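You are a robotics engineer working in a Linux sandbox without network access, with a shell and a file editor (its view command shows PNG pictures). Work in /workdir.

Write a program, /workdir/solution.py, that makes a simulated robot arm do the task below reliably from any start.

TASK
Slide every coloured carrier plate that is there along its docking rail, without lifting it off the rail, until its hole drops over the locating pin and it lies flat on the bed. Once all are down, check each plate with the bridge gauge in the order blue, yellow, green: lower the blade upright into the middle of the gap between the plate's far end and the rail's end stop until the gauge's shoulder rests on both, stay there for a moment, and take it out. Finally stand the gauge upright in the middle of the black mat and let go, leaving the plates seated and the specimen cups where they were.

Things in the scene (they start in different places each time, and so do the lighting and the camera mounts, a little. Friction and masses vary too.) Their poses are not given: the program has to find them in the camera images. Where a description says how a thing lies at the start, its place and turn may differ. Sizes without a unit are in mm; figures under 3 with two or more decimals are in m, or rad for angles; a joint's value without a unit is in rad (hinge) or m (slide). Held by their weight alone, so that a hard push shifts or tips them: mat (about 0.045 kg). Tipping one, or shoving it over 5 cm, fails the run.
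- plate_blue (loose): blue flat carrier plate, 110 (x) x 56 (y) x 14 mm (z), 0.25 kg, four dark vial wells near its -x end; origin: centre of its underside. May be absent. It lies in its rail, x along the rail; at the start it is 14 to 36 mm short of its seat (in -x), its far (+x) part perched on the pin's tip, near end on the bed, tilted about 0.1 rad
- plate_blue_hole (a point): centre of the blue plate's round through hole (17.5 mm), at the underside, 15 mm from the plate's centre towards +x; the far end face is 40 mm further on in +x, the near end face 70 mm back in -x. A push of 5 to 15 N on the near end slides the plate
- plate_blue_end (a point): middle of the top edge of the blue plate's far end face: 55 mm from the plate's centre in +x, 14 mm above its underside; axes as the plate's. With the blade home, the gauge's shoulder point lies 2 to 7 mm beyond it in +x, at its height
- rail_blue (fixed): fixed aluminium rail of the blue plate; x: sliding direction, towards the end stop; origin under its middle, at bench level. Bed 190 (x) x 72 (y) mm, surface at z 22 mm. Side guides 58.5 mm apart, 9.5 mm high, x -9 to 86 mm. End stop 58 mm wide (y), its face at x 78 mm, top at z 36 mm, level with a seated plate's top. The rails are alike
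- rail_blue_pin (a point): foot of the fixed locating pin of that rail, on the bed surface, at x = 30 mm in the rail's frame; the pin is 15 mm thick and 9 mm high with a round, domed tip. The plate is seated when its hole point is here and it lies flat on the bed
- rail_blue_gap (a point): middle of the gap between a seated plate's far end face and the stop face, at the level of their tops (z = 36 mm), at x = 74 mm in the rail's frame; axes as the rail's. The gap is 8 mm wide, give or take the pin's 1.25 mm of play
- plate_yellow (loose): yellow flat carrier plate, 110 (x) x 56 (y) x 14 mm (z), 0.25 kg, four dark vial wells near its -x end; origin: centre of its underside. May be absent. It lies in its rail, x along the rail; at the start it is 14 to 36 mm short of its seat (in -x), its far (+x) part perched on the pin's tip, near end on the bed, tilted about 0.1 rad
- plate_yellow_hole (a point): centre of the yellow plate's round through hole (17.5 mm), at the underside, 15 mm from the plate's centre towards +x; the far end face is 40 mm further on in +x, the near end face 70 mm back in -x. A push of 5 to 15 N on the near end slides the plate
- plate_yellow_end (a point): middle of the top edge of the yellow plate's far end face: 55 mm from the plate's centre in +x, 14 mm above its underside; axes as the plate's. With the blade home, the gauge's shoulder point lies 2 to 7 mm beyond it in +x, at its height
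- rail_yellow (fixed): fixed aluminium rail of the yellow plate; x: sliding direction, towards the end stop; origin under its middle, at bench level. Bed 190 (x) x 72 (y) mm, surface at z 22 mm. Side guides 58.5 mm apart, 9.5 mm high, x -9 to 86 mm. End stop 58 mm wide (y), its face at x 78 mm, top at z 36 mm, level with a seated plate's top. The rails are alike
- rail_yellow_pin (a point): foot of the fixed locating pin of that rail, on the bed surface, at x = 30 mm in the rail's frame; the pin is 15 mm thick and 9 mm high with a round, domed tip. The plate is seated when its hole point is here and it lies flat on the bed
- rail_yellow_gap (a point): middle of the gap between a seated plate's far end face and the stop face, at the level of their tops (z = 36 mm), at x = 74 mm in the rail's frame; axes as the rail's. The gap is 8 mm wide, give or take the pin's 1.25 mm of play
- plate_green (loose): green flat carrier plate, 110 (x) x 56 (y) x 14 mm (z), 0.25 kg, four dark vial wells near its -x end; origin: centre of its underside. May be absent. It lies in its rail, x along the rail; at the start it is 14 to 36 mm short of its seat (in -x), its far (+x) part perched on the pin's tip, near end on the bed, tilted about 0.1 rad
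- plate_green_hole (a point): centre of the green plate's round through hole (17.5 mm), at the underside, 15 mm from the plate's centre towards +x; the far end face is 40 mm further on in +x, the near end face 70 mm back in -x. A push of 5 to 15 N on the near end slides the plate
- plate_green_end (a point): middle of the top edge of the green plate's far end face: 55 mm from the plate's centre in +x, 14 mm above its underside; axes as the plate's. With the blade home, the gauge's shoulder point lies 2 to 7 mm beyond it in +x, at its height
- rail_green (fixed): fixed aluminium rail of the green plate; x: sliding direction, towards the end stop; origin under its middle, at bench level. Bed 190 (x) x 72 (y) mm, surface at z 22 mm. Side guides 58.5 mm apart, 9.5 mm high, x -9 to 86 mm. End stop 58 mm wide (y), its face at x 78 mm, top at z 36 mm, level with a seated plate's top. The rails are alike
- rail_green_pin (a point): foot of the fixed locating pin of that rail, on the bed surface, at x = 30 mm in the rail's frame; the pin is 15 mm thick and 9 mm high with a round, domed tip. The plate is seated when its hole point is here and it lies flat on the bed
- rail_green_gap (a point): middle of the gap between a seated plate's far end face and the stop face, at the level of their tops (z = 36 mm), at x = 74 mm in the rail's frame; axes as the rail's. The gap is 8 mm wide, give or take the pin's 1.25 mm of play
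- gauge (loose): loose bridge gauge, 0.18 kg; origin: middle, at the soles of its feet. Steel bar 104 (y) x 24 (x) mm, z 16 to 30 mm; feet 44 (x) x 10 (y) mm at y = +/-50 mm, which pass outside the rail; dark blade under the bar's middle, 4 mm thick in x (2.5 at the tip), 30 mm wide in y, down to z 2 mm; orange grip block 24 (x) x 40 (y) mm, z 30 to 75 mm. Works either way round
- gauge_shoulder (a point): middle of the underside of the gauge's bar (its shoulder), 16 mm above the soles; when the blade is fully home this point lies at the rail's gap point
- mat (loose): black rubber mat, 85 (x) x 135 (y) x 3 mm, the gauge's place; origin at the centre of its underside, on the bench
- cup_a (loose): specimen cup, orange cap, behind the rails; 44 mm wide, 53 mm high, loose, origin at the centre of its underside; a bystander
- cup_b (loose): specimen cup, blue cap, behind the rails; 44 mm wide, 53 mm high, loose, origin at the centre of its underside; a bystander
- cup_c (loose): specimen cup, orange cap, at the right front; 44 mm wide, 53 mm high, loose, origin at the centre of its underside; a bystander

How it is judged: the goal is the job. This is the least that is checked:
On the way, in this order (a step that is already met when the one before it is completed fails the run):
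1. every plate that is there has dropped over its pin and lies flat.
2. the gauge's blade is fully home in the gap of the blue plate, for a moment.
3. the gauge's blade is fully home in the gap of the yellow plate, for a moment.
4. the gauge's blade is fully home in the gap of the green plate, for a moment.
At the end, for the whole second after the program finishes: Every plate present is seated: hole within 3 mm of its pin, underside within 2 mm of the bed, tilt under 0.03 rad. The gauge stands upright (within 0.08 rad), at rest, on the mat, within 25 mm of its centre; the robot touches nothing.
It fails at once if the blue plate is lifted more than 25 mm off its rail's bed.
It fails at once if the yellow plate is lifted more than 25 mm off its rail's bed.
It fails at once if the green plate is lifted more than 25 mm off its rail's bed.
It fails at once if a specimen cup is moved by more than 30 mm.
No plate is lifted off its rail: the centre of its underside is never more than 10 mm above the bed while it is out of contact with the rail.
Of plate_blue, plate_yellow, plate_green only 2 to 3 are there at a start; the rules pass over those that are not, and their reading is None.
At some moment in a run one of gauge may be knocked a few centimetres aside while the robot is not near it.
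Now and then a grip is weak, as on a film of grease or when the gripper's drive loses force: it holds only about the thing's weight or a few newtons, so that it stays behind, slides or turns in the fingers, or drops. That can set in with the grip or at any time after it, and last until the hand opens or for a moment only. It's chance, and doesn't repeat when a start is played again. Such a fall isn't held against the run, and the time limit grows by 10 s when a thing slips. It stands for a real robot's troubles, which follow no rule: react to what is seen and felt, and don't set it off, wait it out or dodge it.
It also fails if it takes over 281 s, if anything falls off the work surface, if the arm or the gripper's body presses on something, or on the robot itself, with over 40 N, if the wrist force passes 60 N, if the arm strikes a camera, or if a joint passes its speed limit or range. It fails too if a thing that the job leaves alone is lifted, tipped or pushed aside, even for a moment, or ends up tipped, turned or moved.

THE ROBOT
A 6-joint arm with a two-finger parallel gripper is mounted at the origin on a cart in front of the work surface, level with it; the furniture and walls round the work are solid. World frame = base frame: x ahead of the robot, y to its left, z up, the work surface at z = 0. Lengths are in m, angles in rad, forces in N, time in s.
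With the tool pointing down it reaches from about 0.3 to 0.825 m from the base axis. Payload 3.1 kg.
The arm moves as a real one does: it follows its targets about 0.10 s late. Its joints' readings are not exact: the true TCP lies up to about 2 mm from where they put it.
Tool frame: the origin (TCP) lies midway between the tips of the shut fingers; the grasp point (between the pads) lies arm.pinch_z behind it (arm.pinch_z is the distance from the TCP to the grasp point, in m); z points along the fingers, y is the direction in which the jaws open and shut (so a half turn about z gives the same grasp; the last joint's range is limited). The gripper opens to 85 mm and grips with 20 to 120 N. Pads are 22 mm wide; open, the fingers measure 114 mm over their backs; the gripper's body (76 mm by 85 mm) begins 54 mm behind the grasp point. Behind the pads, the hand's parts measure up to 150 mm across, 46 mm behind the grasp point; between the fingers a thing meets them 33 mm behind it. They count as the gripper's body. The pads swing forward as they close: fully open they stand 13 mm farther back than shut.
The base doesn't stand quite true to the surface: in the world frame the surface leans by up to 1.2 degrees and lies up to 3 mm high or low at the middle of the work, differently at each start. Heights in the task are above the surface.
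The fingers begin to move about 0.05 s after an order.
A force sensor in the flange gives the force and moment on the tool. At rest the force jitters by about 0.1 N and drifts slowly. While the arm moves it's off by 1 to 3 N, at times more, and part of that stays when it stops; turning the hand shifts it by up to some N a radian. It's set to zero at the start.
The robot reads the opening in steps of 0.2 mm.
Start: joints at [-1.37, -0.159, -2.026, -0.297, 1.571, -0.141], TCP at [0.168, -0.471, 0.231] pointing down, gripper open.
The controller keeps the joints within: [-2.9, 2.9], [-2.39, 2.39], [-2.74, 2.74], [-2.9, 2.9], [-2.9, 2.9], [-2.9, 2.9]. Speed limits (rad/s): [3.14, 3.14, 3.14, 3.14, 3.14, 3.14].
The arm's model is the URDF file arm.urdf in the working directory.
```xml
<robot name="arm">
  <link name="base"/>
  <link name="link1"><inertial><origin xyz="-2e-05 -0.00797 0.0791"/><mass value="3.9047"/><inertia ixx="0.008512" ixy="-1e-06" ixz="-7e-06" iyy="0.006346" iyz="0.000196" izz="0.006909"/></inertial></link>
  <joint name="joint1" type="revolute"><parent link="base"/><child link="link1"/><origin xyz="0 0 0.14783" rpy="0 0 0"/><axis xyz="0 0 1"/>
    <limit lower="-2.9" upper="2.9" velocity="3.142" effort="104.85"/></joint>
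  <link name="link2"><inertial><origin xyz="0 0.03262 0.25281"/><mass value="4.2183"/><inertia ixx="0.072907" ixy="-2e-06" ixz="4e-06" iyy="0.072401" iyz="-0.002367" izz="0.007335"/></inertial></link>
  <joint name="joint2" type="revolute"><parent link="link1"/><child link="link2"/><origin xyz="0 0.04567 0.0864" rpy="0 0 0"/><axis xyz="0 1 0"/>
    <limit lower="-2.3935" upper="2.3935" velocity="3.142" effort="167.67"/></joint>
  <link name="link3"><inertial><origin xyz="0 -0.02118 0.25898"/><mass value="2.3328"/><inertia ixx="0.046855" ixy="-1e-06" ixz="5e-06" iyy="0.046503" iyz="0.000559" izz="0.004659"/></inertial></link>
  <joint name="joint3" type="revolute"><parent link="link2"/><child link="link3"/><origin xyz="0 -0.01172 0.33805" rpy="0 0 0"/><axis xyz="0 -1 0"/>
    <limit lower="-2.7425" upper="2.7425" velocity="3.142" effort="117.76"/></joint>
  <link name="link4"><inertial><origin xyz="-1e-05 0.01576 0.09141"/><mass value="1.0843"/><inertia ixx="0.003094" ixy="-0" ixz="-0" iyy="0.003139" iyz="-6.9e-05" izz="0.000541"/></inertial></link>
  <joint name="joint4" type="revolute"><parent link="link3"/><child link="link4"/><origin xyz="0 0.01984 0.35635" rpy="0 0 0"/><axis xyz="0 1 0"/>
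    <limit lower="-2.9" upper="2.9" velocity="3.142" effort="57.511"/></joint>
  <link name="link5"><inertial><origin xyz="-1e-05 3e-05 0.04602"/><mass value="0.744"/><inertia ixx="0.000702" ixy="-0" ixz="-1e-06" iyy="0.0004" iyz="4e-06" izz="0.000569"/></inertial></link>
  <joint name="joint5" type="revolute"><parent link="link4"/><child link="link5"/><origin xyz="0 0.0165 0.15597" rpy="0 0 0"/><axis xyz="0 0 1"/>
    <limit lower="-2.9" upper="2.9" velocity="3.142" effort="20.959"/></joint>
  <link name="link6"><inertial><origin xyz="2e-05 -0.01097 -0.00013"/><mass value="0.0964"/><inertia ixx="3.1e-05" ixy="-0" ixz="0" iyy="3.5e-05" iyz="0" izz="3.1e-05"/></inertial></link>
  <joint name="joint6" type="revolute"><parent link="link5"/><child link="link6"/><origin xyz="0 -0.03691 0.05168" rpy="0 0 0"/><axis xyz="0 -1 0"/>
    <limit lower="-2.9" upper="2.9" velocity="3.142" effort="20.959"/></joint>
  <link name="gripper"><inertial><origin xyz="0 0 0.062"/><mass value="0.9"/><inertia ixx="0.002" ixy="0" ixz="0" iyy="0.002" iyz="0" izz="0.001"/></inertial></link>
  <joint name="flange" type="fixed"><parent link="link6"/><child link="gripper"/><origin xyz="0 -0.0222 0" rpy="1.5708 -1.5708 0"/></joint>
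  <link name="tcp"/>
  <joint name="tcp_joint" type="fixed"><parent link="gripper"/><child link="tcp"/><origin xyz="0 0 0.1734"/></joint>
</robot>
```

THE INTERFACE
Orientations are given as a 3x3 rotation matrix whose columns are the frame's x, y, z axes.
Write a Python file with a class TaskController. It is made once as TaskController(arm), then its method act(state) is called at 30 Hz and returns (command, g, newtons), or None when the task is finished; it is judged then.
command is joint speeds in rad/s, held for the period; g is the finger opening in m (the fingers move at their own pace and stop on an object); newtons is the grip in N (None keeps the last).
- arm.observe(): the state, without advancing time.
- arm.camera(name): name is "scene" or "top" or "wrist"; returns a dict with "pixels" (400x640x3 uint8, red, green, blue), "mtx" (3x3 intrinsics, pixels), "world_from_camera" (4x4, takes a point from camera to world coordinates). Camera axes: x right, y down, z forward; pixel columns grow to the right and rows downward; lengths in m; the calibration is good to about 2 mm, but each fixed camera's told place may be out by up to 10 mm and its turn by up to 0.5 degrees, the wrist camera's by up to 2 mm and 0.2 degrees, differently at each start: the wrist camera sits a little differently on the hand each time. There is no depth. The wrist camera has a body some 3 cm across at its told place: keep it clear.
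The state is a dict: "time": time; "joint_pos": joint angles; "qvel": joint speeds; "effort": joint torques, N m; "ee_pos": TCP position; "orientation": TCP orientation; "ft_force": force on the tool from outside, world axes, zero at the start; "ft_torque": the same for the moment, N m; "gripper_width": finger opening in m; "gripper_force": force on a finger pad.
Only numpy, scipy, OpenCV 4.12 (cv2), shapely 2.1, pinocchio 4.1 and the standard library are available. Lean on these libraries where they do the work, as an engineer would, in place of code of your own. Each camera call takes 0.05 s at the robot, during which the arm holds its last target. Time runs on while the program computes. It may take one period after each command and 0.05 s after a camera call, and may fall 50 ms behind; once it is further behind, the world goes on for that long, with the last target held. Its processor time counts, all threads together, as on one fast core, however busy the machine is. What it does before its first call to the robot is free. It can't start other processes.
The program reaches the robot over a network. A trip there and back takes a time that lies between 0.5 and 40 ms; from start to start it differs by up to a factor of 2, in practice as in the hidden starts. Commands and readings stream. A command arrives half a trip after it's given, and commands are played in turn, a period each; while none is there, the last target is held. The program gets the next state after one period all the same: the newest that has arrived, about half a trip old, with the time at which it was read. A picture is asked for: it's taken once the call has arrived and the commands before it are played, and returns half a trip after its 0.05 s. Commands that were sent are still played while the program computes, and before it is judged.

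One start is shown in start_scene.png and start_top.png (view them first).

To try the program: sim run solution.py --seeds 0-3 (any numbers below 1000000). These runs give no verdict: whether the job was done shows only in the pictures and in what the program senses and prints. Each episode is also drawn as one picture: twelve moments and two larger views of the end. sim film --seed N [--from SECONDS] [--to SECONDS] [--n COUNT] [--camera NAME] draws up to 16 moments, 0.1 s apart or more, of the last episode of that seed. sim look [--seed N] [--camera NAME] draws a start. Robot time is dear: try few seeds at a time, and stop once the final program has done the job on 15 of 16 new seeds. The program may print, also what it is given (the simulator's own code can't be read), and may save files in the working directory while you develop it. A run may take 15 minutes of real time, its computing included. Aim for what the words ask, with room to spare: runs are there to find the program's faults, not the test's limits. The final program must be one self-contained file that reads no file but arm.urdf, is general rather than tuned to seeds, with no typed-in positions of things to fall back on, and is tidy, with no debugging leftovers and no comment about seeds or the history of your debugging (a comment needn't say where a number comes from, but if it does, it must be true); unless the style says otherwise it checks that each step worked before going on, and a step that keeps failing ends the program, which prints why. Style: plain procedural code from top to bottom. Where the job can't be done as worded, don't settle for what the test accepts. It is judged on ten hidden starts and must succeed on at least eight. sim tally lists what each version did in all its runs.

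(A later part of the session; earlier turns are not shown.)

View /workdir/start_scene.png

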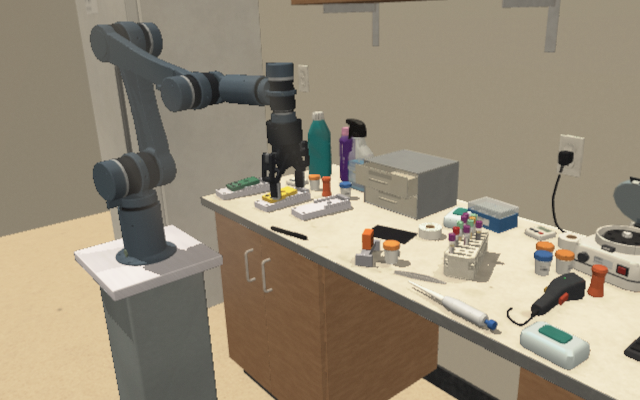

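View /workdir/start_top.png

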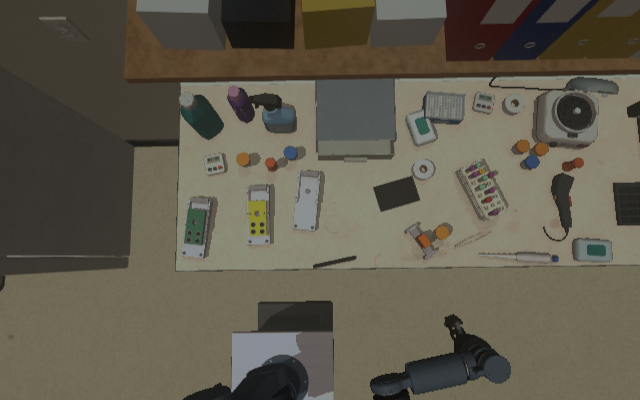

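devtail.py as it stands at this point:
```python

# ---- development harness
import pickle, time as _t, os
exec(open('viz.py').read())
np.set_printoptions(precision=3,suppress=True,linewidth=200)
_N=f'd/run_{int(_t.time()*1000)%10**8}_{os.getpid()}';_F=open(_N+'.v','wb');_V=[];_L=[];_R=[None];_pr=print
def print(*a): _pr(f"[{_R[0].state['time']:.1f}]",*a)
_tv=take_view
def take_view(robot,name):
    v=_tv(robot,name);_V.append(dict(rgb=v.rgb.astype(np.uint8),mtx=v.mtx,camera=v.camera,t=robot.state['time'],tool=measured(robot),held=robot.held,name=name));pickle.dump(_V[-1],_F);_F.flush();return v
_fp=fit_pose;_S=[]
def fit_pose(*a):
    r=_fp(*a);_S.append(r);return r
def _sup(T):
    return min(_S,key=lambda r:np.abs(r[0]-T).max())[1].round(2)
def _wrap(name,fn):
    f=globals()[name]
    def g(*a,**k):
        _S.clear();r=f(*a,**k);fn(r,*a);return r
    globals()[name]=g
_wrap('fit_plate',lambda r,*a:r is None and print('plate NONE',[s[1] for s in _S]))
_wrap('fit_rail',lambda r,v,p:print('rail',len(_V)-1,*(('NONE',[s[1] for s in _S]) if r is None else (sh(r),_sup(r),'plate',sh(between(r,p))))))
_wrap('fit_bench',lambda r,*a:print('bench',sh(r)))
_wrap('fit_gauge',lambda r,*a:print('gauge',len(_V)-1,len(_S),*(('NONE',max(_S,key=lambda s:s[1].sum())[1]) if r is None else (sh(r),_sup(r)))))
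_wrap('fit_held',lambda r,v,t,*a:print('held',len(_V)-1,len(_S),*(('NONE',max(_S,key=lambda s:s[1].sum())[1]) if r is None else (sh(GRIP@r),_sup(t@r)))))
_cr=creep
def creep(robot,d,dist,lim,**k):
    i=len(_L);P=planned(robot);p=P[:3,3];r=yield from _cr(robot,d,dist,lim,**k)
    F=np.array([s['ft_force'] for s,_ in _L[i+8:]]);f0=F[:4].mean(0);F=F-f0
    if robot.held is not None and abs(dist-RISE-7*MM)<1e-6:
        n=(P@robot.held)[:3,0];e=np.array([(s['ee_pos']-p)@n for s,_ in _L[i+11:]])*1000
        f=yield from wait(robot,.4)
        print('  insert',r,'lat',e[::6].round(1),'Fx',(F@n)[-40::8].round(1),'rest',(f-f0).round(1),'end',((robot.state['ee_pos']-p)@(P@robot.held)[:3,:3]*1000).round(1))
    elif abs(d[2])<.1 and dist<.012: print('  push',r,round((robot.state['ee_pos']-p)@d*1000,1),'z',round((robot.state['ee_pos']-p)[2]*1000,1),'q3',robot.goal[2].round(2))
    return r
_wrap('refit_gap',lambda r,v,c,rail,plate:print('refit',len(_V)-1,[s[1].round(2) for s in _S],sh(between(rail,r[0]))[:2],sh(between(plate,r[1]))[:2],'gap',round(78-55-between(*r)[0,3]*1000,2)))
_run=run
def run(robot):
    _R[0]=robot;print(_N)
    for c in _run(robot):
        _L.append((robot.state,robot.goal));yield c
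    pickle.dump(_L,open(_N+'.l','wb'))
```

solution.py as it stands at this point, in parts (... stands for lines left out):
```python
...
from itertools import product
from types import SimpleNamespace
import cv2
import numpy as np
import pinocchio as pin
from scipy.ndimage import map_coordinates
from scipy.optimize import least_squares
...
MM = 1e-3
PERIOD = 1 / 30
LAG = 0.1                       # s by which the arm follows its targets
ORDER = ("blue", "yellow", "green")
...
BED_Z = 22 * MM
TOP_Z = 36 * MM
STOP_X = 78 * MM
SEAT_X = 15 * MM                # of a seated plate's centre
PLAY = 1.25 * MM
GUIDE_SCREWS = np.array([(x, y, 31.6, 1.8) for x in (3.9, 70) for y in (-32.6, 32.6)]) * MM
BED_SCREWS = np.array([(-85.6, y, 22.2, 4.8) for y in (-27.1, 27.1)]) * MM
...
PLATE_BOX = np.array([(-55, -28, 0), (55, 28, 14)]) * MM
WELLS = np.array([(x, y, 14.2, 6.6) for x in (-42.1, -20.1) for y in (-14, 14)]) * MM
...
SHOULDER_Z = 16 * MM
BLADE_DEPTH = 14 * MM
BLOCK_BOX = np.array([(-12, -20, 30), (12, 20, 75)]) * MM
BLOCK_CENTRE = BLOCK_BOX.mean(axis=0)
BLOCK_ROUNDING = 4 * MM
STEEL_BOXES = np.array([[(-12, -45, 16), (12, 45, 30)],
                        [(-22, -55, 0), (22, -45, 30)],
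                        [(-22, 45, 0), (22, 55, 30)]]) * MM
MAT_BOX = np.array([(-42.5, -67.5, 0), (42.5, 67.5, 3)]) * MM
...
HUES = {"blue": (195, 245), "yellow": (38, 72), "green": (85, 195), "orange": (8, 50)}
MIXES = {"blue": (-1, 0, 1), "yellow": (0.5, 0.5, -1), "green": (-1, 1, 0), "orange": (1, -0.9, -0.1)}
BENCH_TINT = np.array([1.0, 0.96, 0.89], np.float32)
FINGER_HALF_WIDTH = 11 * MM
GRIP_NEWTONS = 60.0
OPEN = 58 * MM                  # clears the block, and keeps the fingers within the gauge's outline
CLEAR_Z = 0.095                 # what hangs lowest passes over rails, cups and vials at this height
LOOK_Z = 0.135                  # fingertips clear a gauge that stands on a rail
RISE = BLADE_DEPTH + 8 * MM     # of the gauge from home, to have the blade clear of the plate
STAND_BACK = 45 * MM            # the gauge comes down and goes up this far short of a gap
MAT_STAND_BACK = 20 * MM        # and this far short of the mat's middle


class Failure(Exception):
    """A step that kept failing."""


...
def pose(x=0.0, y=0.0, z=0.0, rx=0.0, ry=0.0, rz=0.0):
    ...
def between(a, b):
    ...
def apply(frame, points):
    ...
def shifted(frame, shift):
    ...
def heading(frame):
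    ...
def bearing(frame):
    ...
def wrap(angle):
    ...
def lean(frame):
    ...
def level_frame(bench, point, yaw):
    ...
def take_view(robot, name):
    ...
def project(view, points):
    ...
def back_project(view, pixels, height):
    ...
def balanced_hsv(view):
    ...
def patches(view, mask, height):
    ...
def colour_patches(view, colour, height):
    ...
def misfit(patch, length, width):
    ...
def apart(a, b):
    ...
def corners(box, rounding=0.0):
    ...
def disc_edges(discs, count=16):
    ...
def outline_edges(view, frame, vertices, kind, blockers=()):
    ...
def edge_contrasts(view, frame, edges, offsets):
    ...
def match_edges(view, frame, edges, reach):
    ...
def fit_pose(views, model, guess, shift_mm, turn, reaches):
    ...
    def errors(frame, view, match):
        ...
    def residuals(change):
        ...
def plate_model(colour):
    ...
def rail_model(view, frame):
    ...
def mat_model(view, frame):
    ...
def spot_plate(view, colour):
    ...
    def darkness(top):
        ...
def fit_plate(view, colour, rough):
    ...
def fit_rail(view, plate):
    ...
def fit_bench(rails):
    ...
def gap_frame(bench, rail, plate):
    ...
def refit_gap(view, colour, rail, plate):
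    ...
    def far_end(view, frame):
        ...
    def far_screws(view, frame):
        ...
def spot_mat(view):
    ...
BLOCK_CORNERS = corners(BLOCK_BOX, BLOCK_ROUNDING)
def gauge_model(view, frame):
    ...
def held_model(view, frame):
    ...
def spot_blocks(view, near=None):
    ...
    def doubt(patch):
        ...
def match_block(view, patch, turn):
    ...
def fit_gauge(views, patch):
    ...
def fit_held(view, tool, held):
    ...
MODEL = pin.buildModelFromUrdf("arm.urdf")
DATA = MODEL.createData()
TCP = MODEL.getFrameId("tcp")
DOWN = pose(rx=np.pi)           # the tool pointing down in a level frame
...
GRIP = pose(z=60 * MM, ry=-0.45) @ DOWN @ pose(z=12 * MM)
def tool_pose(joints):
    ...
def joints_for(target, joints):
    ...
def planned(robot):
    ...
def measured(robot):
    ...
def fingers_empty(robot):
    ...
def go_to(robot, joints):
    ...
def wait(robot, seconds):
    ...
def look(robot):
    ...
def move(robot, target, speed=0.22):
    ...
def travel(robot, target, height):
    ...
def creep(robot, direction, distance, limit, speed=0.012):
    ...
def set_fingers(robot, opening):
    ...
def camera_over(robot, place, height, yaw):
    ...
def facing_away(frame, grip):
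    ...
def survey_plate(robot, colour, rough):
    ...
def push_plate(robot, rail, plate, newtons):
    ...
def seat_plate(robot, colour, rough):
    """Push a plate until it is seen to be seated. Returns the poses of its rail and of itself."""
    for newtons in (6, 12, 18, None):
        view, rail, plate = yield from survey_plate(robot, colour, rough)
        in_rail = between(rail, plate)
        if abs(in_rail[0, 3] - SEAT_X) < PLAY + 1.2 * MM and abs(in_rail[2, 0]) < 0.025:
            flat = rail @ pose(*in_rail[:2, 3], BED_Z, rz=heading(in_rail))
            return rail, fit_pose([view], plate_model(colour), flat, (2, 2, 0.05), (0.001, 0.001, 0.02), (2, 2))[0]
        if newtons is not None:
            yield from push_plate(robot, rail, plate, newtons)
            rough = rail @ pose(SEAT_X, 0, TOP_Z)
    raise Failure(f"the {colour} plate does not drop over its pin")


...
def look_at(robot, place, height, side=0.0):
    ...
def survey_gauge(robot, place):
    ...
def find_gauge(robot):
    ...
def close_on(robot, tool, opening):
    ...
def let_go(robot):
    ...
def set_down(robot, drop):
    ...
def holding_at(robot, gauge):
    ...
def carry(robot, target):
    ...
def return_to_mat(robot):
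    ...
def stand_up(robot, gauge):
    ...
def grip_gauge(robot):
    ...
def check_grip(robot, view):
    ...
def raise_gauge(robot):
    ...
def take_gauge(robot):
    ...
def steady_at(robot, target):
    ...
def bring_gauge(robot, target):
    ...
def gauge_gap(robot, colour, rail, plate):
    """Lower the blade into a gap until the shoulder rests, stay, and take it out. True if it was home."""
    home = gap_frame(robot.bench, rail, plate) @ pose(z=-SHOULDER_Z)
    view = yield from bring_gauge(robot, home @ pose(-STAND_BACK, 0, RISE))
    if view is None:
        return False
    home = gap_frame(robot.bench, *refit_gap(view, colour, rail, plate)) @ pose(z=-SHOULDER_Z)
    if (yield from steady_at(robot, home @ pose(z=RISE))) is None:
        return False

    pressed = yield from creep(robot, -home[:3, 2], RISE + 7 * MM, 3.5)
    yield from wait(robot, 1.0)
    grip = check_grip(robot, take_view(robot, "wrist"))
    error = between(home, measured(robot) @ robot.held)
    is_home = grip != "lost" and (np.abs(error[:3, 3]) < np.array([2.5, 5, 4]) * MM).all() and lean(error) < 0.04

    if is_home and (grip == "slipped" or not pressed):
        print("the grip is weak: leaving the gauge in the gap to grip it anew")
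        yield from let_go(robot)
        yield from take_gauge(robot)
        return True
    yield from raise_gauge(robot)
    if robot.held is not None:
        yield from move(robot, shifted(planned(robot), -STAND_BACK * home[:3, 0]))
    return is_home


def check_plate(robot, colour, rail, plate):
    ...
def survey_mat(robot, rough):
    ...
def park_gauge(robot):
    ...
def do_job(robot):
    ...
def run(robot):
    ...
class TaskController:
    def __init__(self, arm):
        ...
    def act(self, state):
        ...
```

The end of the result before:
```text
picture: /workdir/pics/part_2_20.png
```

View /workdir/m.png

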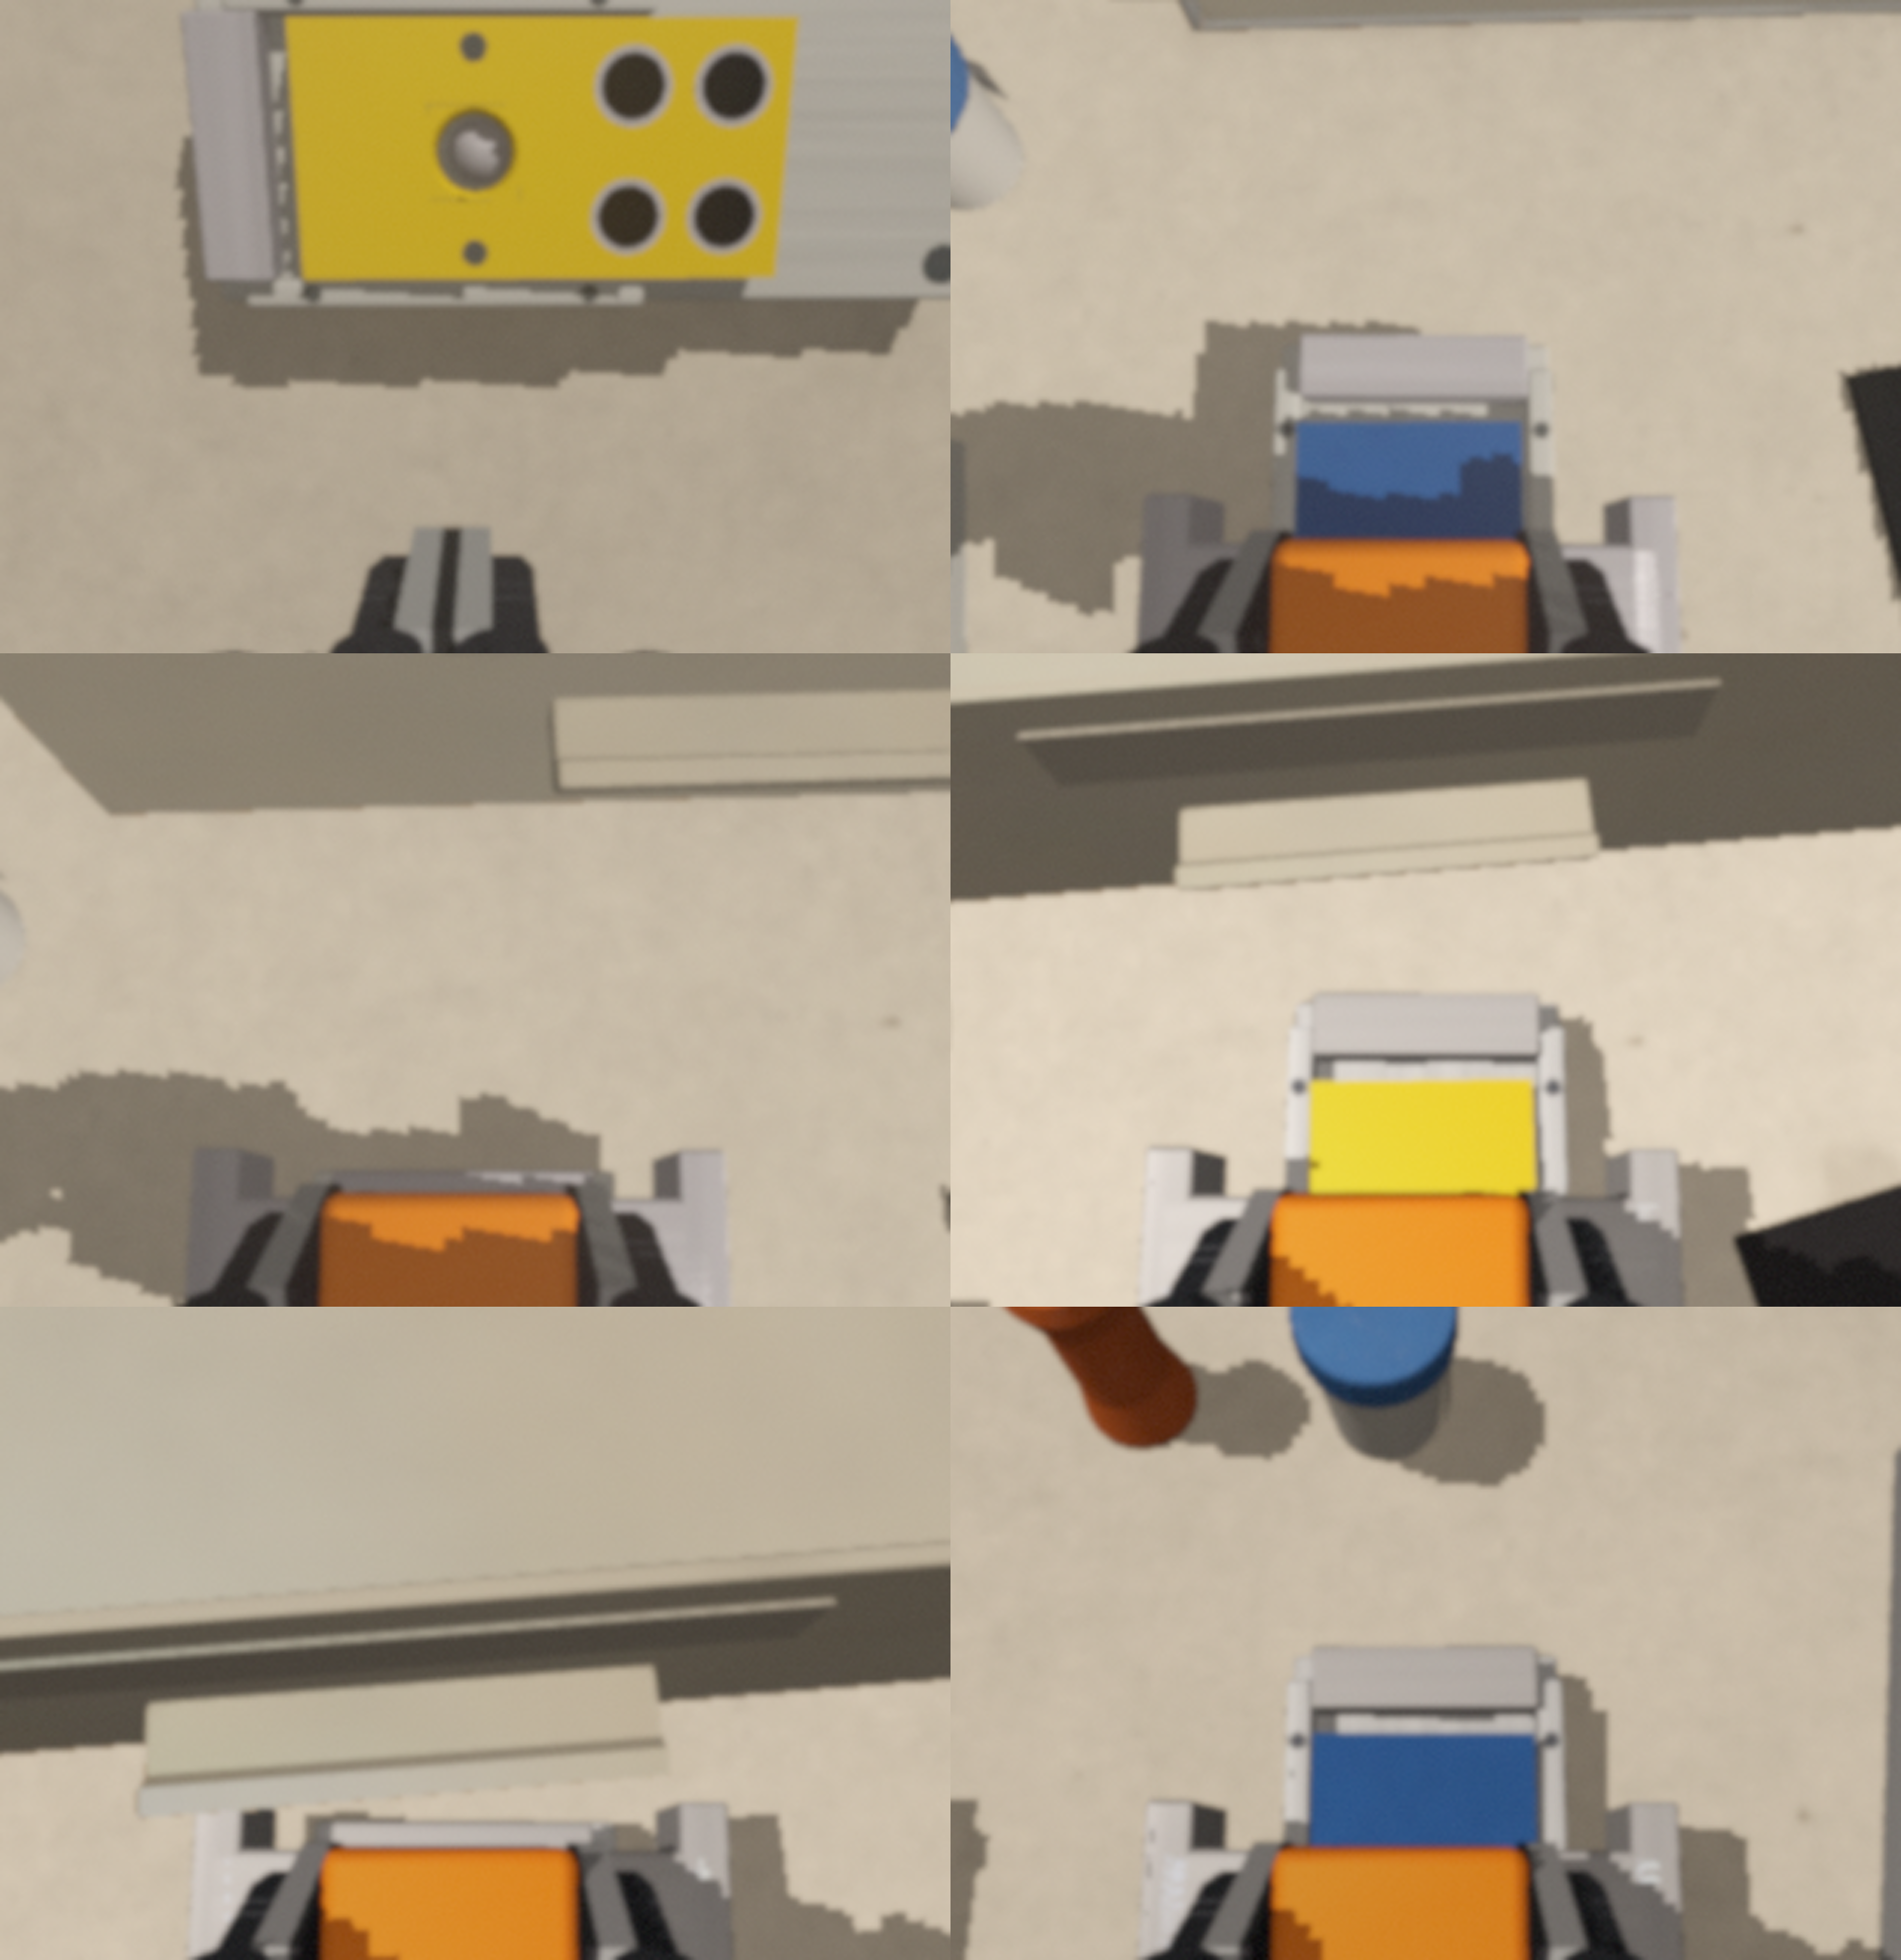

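```bash
cd /workdir; python - <<'E'
exec(open('ed.py').read());load_('solution.py')
rep("if abs(in_rail[0, 3] - SEAT_X) < PLAY + 1.2 * MM and abs(in_rail[2, 0]) < 0.025:","if -PLAY < in_rail[0, 3] - SEAT_X < 2 * PLAY and abs(in_rail[2, 0]) < 0.04:")
rep("steady_at(robot, home @ pose(z=RISE))","steady_at(robot, home @ pose(-GIVE, 0, RISE))")
rep("MAT_STAND_BACK = 20","GIVE = 0.4 * MM                 # aimed short, as the arm yields forwards when the shoulder lands\nMAT_STAND_BACK = 20")
save()
load_('devtail.py')
rep("_wrap('fit_held',lambda r,v,t,*a:print(","_wrap('fit_held',lambda r,v,t,*a:(r is None or len(_S)>1 or _sup(t@r).sum()<1.5) and print(")
rep("_wrap('fit_rail',lambda r,v,p:print(","_wrap('fit_rail',lambda r,v,p:(r is None or between(r,p)[0,3]>.01) and print(")
rep("    elif abs(d[2])<.1 and dist<.012:","    elif abs(d[2])<.1 and dist<.012 and not r:")
rep("        _L.append((robot.state,robot.goal));yield c","""        _L.append((robot.state,robot.goal))
        if _OPEN[0]<=robot.state['time']<_OPEN[1]: c=(c[0],_OPEN[2],c[2])
        yield c""")
s_=open('devtail.py').read()
save()
open('devtail.py','a').write('''
_OPEN=[-1,-1,0];_CNT={}
def _hook(name):
    f=globals()[name]
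    def g(robot,*a,**k):
        _CNT[name]=_CNT.get(name,0)+1
        for n,i,delay,dur,w in DROPS:
            if n==name and i==_CNT[name]: _OPEN[:]=robot.state['time']+delay,robot.state['time']+delay+dur,w;print('INJECT',n,i,delay,dur)
        return (yield from f(robot,*a,**k))
    globals()[name]=g
for _n in ('carry','raise_gauge','steady_at'): _hook(_n)
''')
E
mk(){ (cat solution.py; echo "DROPS=$2"; cat devtail.py) > $1; }
mk devA.py "[('carry',1,2.2,.4,.055),('carry',3,1.0,.4,.055)]"
mk devB.py "[('raise_gauge',2,0,1.2,.05),('carry',3,1.0,.4,.055)]"
mk devC.py "[('steady_at',1,0,.4,.055),('steady_at',6,.6,.4,.055)]"
sim run devA.py --seeds 12 & sim run devB.py --seeds 13 & sim run devC.py --seeds 15 & wait
```

```text
seed 15: ran (60.73 s, 3.99 s of it while the program computed)
  peaks (forces smoothed over 0.04 s; joint_speed as a share of its limit): {'wrist_N': 18.3, 'joint_speed': 0.65}
  printed:
    [0.0] d/run_28376746_2461
    [16.5] rail 3 [521.435 -95.955  -2.618   0.016  -0.007  -0.015] [1. 1.] plate [16.202  0.535 21.898 -0.001 -0.015 -0.007]
    [16.5] yellow plate seated
    [31.2] rail 5 [455.124 134.854   0.845   0.014  -0.008   0.027] [1. 1.] plate [16.09  -0.335 21.153  0.001 -0.008  0.001]
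    [31.2] blue plate seated
    [31.2] bench [ 0.     0.    -4.88   0.017 -0.007  0.   ]
    [36.4] gauge 7 6 [ 379.14  -408.982  -11.12     0.021   -0.025    0.684] [0.93 0.96]
    [39.2] gauge 9 42 [ 379.141 -409.594   -8.069    0.022    0.002    0.683] [0.75 0.69]
    [50.1] INJECT steady_at 1 0 0.4
    [50.9] lost hold of the gauge
    [53.8] gauge 13 42 [471.566 134.142  27.484   1.855  -0.054  -2.34 ] [0.97 0.57]
    [57.3] gauge 15 42 [477.81  134.711  50.245   2.196   0.087  -2.184] [0.9  0.86]
    [57.3] the gauge has toppled: standing it up
    [59.4] stopped: the arm cannot reach [0.376 0.152 0.135]
seed 15 drawn, picture: /workdir/pics/film_14_15.png
1 run
seed 13: ran (119.17 s, 10.48 s of it while the program computed)
  peaks (forces smoothed over 0.04 s; joint_speed as a share of its limit): {'wrist_N': 18.1, 'joint_speed': 0.67}
  printed:
    [0.0] d/run_28376727_2453
    [18.3] rail 3 [ 494.523 -144.984    1.008    0.003    0.003    0.149] [0.97 1.  ] plate [16.273 -0.645 21.087  0.001 -0.006  0.027]
    [18.3] yellow plate seated
    [33.5] rail 5 [519.195 231.651   2.653   0.005   0.009  -0.151] [1. 1.] plate [16.074  0.235 20.497  0.006 -0.003  0.   ]
    [33.5] blue plate seated
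    [33.5] bench [ 0.     0.     4.499  0.005  0.006 -0.   ]
    [38.9] gauge 7 6 [ 530.06  -453.297  -13.368   -0.089   -0.05     1.976] [1.   0.78]
    [41.5] gauge 9 42 [ 525.55  -451.645   -2.652    0.02    -0.002    1.963] [0.71 0.7 ]
    [55.4] refit 13 [array([0.96]), array([1.])] [ 2.437 -0.924] [ 1.806 -0.928] gap 7.34
    [59.4]   insert True lat [-1.3 -1.4 -1.7 -0.5 -0.1 -0.  -0.  -0.  -0.   0.   0.4] Fx [ 0.1  0.1  0.4 -0.1  0.1] rest [-0.3  0.6  5.1] end [  0.9   0.3 -21.7]
    [60.4] INJECT raise_gauge 2 0 1.2
    [62.1] held 16 26 [ -1.75   -1.588 -20.656  -0.004   0.02   -0.011] [0.84 0.95]
    [62.1] the gauge has slipped in the fingers
    [64.6] blue plate checked
    [66.4] gauge 17 6 [597.962 224.547  15.589  -0.007  -0.124   2.984] [1.   0.65]
    [69.0] gauge 19 6 [597.211 219.797  21.825   0.021  -0.014   2.994] [0.99 0.82]
    [79.5] refit 23 [array([0.96]), array([1.])] [ 2.401 -1.293] [ 1.921 -1.319] gap 7.05
    [83.5]   insert True lat [ 0.  -0.2 -0.4 -0.3  0.   0.  -0.  -0.  -0.  -0.   0.5] Fx [ 0.2  0.6  0.8  0.4 -0.5] rest [-0.4 -0.1  4.9] end [  0.8  -0.6 -21.5]
    [86.8] yellow plate checked
    [86.8] INJECT carry 3 1.0 0.4
    [89.0] lost hold of the gauge
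    [93.2] gauge 29 42 NONE [0.8   0.824]
    [93.2] gauge 29 42 NONE [0.647 0.315]
    [101.1] gauge 31 42 NONE [0.476 0.359]
    [101.1] gauge 31 42 NONE [0.343 0.373]
    [105.3] gauge 32 42 [ 640.026 -335.629   19.465    1.091    1.296   -1.088] [1.   0.88]
    [108.8] gauge 34 42 [ 639.711 -335.609   21.218    1.102    1.308   -1.076] [1.   0.74]
    [111.3] gauge 35 42 [ 639.872 -335.504   18.565    1.085    1.277   -1.079] [1.   0.86]
    [114.7] gauge 37 42 [ 639.684 -335.634   20.899    1.099    1.301   -1.075] [1.   0.79]
    [114.7] the gauge has toppled: standing it up
    [117.9] stopped: the arm cannot reach [ 0.631 -0.393  0.135]
seed 13 drawn, picture: /workdir/pics/film_12_13.png
1 run
seed 12: ran (191.04 s, 8.83 s of it while the program computed)
  peaks (forces smoothed over 0.04 s; joint_speed as a share of its limit): {'wrist_N': 15.63, 'joint_speed': 0.67}
  printed:
    [0.0] d/run_28377138_2457
    [18.3] rail 3 [ 563.439 -176.187    1.338   -0.005   -0.018   -0.141] [1. 1.] plate [16.079  0.565 20.491 -0.004 -0.009  0.002]
    [18.3] green plate seated
    [33.0] rail 5 [530.958 -32.05   -0.264  -0.006  -0.017   0.143] [1. 1.] plate [16.1    0.123 21.156 -0.    -0.023  0.005]
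    [33.0] yellow plate seated
    [47.0] rail 7 [538.032 105.12   -1.624  -0.004  -0.017  -0.053] [1. 1.] plate [16.093  0.098 20.749 -0.001 -0.025 -0.003]
    [47.0] blue plate seated
    [47.0] bench [ 0.     0.    -9.996 -0.009 -0.017  0.   ]
    [52.1] gauge 9 6 [ 544.152 -394.615    2.489    0.011   -0.021    1.61 ] [1.   0.82]
    [54.6] gauge 11 42 [ 543.858 -396.929    3.193   -0.013    0.002    1.603] [0.64 0.63]
    [63.1] INJECT carry 1 2.2 0.4
    [66.9] lost hold of the gauge
    [69.8] gauge 15 6 [574.45   37.76   35.164  -0.008  -0.009  -0.052] [0.95 0.93]
    [72.6] gauge 17 42 [574.181  38.027  36.573  -0.011   0.006   3.089] [0.7  0.84]
    [79.3] the gauge has slipped in the fingers
    [83.9] gauge 20 6 [572.101  38.008  36.211  -0.006   0.015  -0.031] [1.   0.57]
    [86.5] gauge 22 6 [573.68   37.7    36.535  -0.003  -0.007  -0.055] [0.72 0.87]
    [95.1] refit 26 [array([0.96]), array([1.])] [1.281 1.02 ] [0.815 1.039] gap 7.28
    [99.0]   insert True lat [ 0.2 -0.1 -0.3 -0.   0.   0.1  0.1  0.1  0.2  0.1] Fx [ 0.2 -0.2  0.  -0.  -0.2] rest [-0.6 -0.4  4. ] end [  0.9  -0.6 -20.1]
    [102.2] blue plate checked
    [102.2] INJECT carry 3 1.0 0.4
    [104.4] lost hold of the gauge
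    [107.4] gauge 31 42 NONE [0.654 0.408]
    [107.4] gauge 31 42 NONE [0.926 0.389]
    [107.4] gauge 31 42 NONE [0.8   0.417]
    [117.0] gauge 33 42 [548.498  33.973  44.248   0.261  -2.062  -2.197] [0.81 0.88]
    [120.4] gauge 35 42 [547.691  34.021  54.201   0.23   -2.112  -2.158] [0.87 0.61]
    [120.4] the gauge has toppled: standing it up
    [147.5] gauge 36 6 [ 481.524 -304.686    7.51    -0.039    0.006    2.945] [1. 1.]
    [150.1] gauge 38 6 [ 481.353 -305.001    6.085   -0.003   -0.027   -0.196] [0.67 0.88]
    [160.0] refit 42 [array([0.96]), array([1.])] [1.378 0.956] [ 0.593 -0.214] gap 7.61
    [164.0]   insert True lat [-0.1 -0.4 -0.5 -0.2 -0.1 -0.1 -0.1 -0.  -0.  -0. ] Fx [-0.1  0.3  0.   0.4  0.4] rest [-0.6  0.2  5.1] end [  0.7  -0.6 -21.3]
    [167.2] yellow plate checked
    [170.6] refit 47 [array([0.96]), array([1.])] [1.247 1.064] [0.865 1.028] gap 7.16
    [174.6]   insert True lat [-0.1 -0.3 -0.5 -0.2 -0.1 -0.1 -0.1 -0.1 -0.1 -0.1] Fx [-0.   0.4  0.3  0.6  0.2] rest [-0.1  0.3  4.3] end [  0.7  -0.8 -20.3]
    [177.7] green plate checked
    [186.9] gauge 54 6 [ 497.492 -305.559    7.721   -0.037    0.008    2.928] [1.   0.86]
    [189.4] gauge 56 6 [ 497.646 -305.757    9.69    -0.033   -0.015    2.928] [0.7  0.93]
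    [189.4] done: the gauge stands on the mat
seed 12 drawn, picture: /workdir/pics/film_13_12.png
1 run
```

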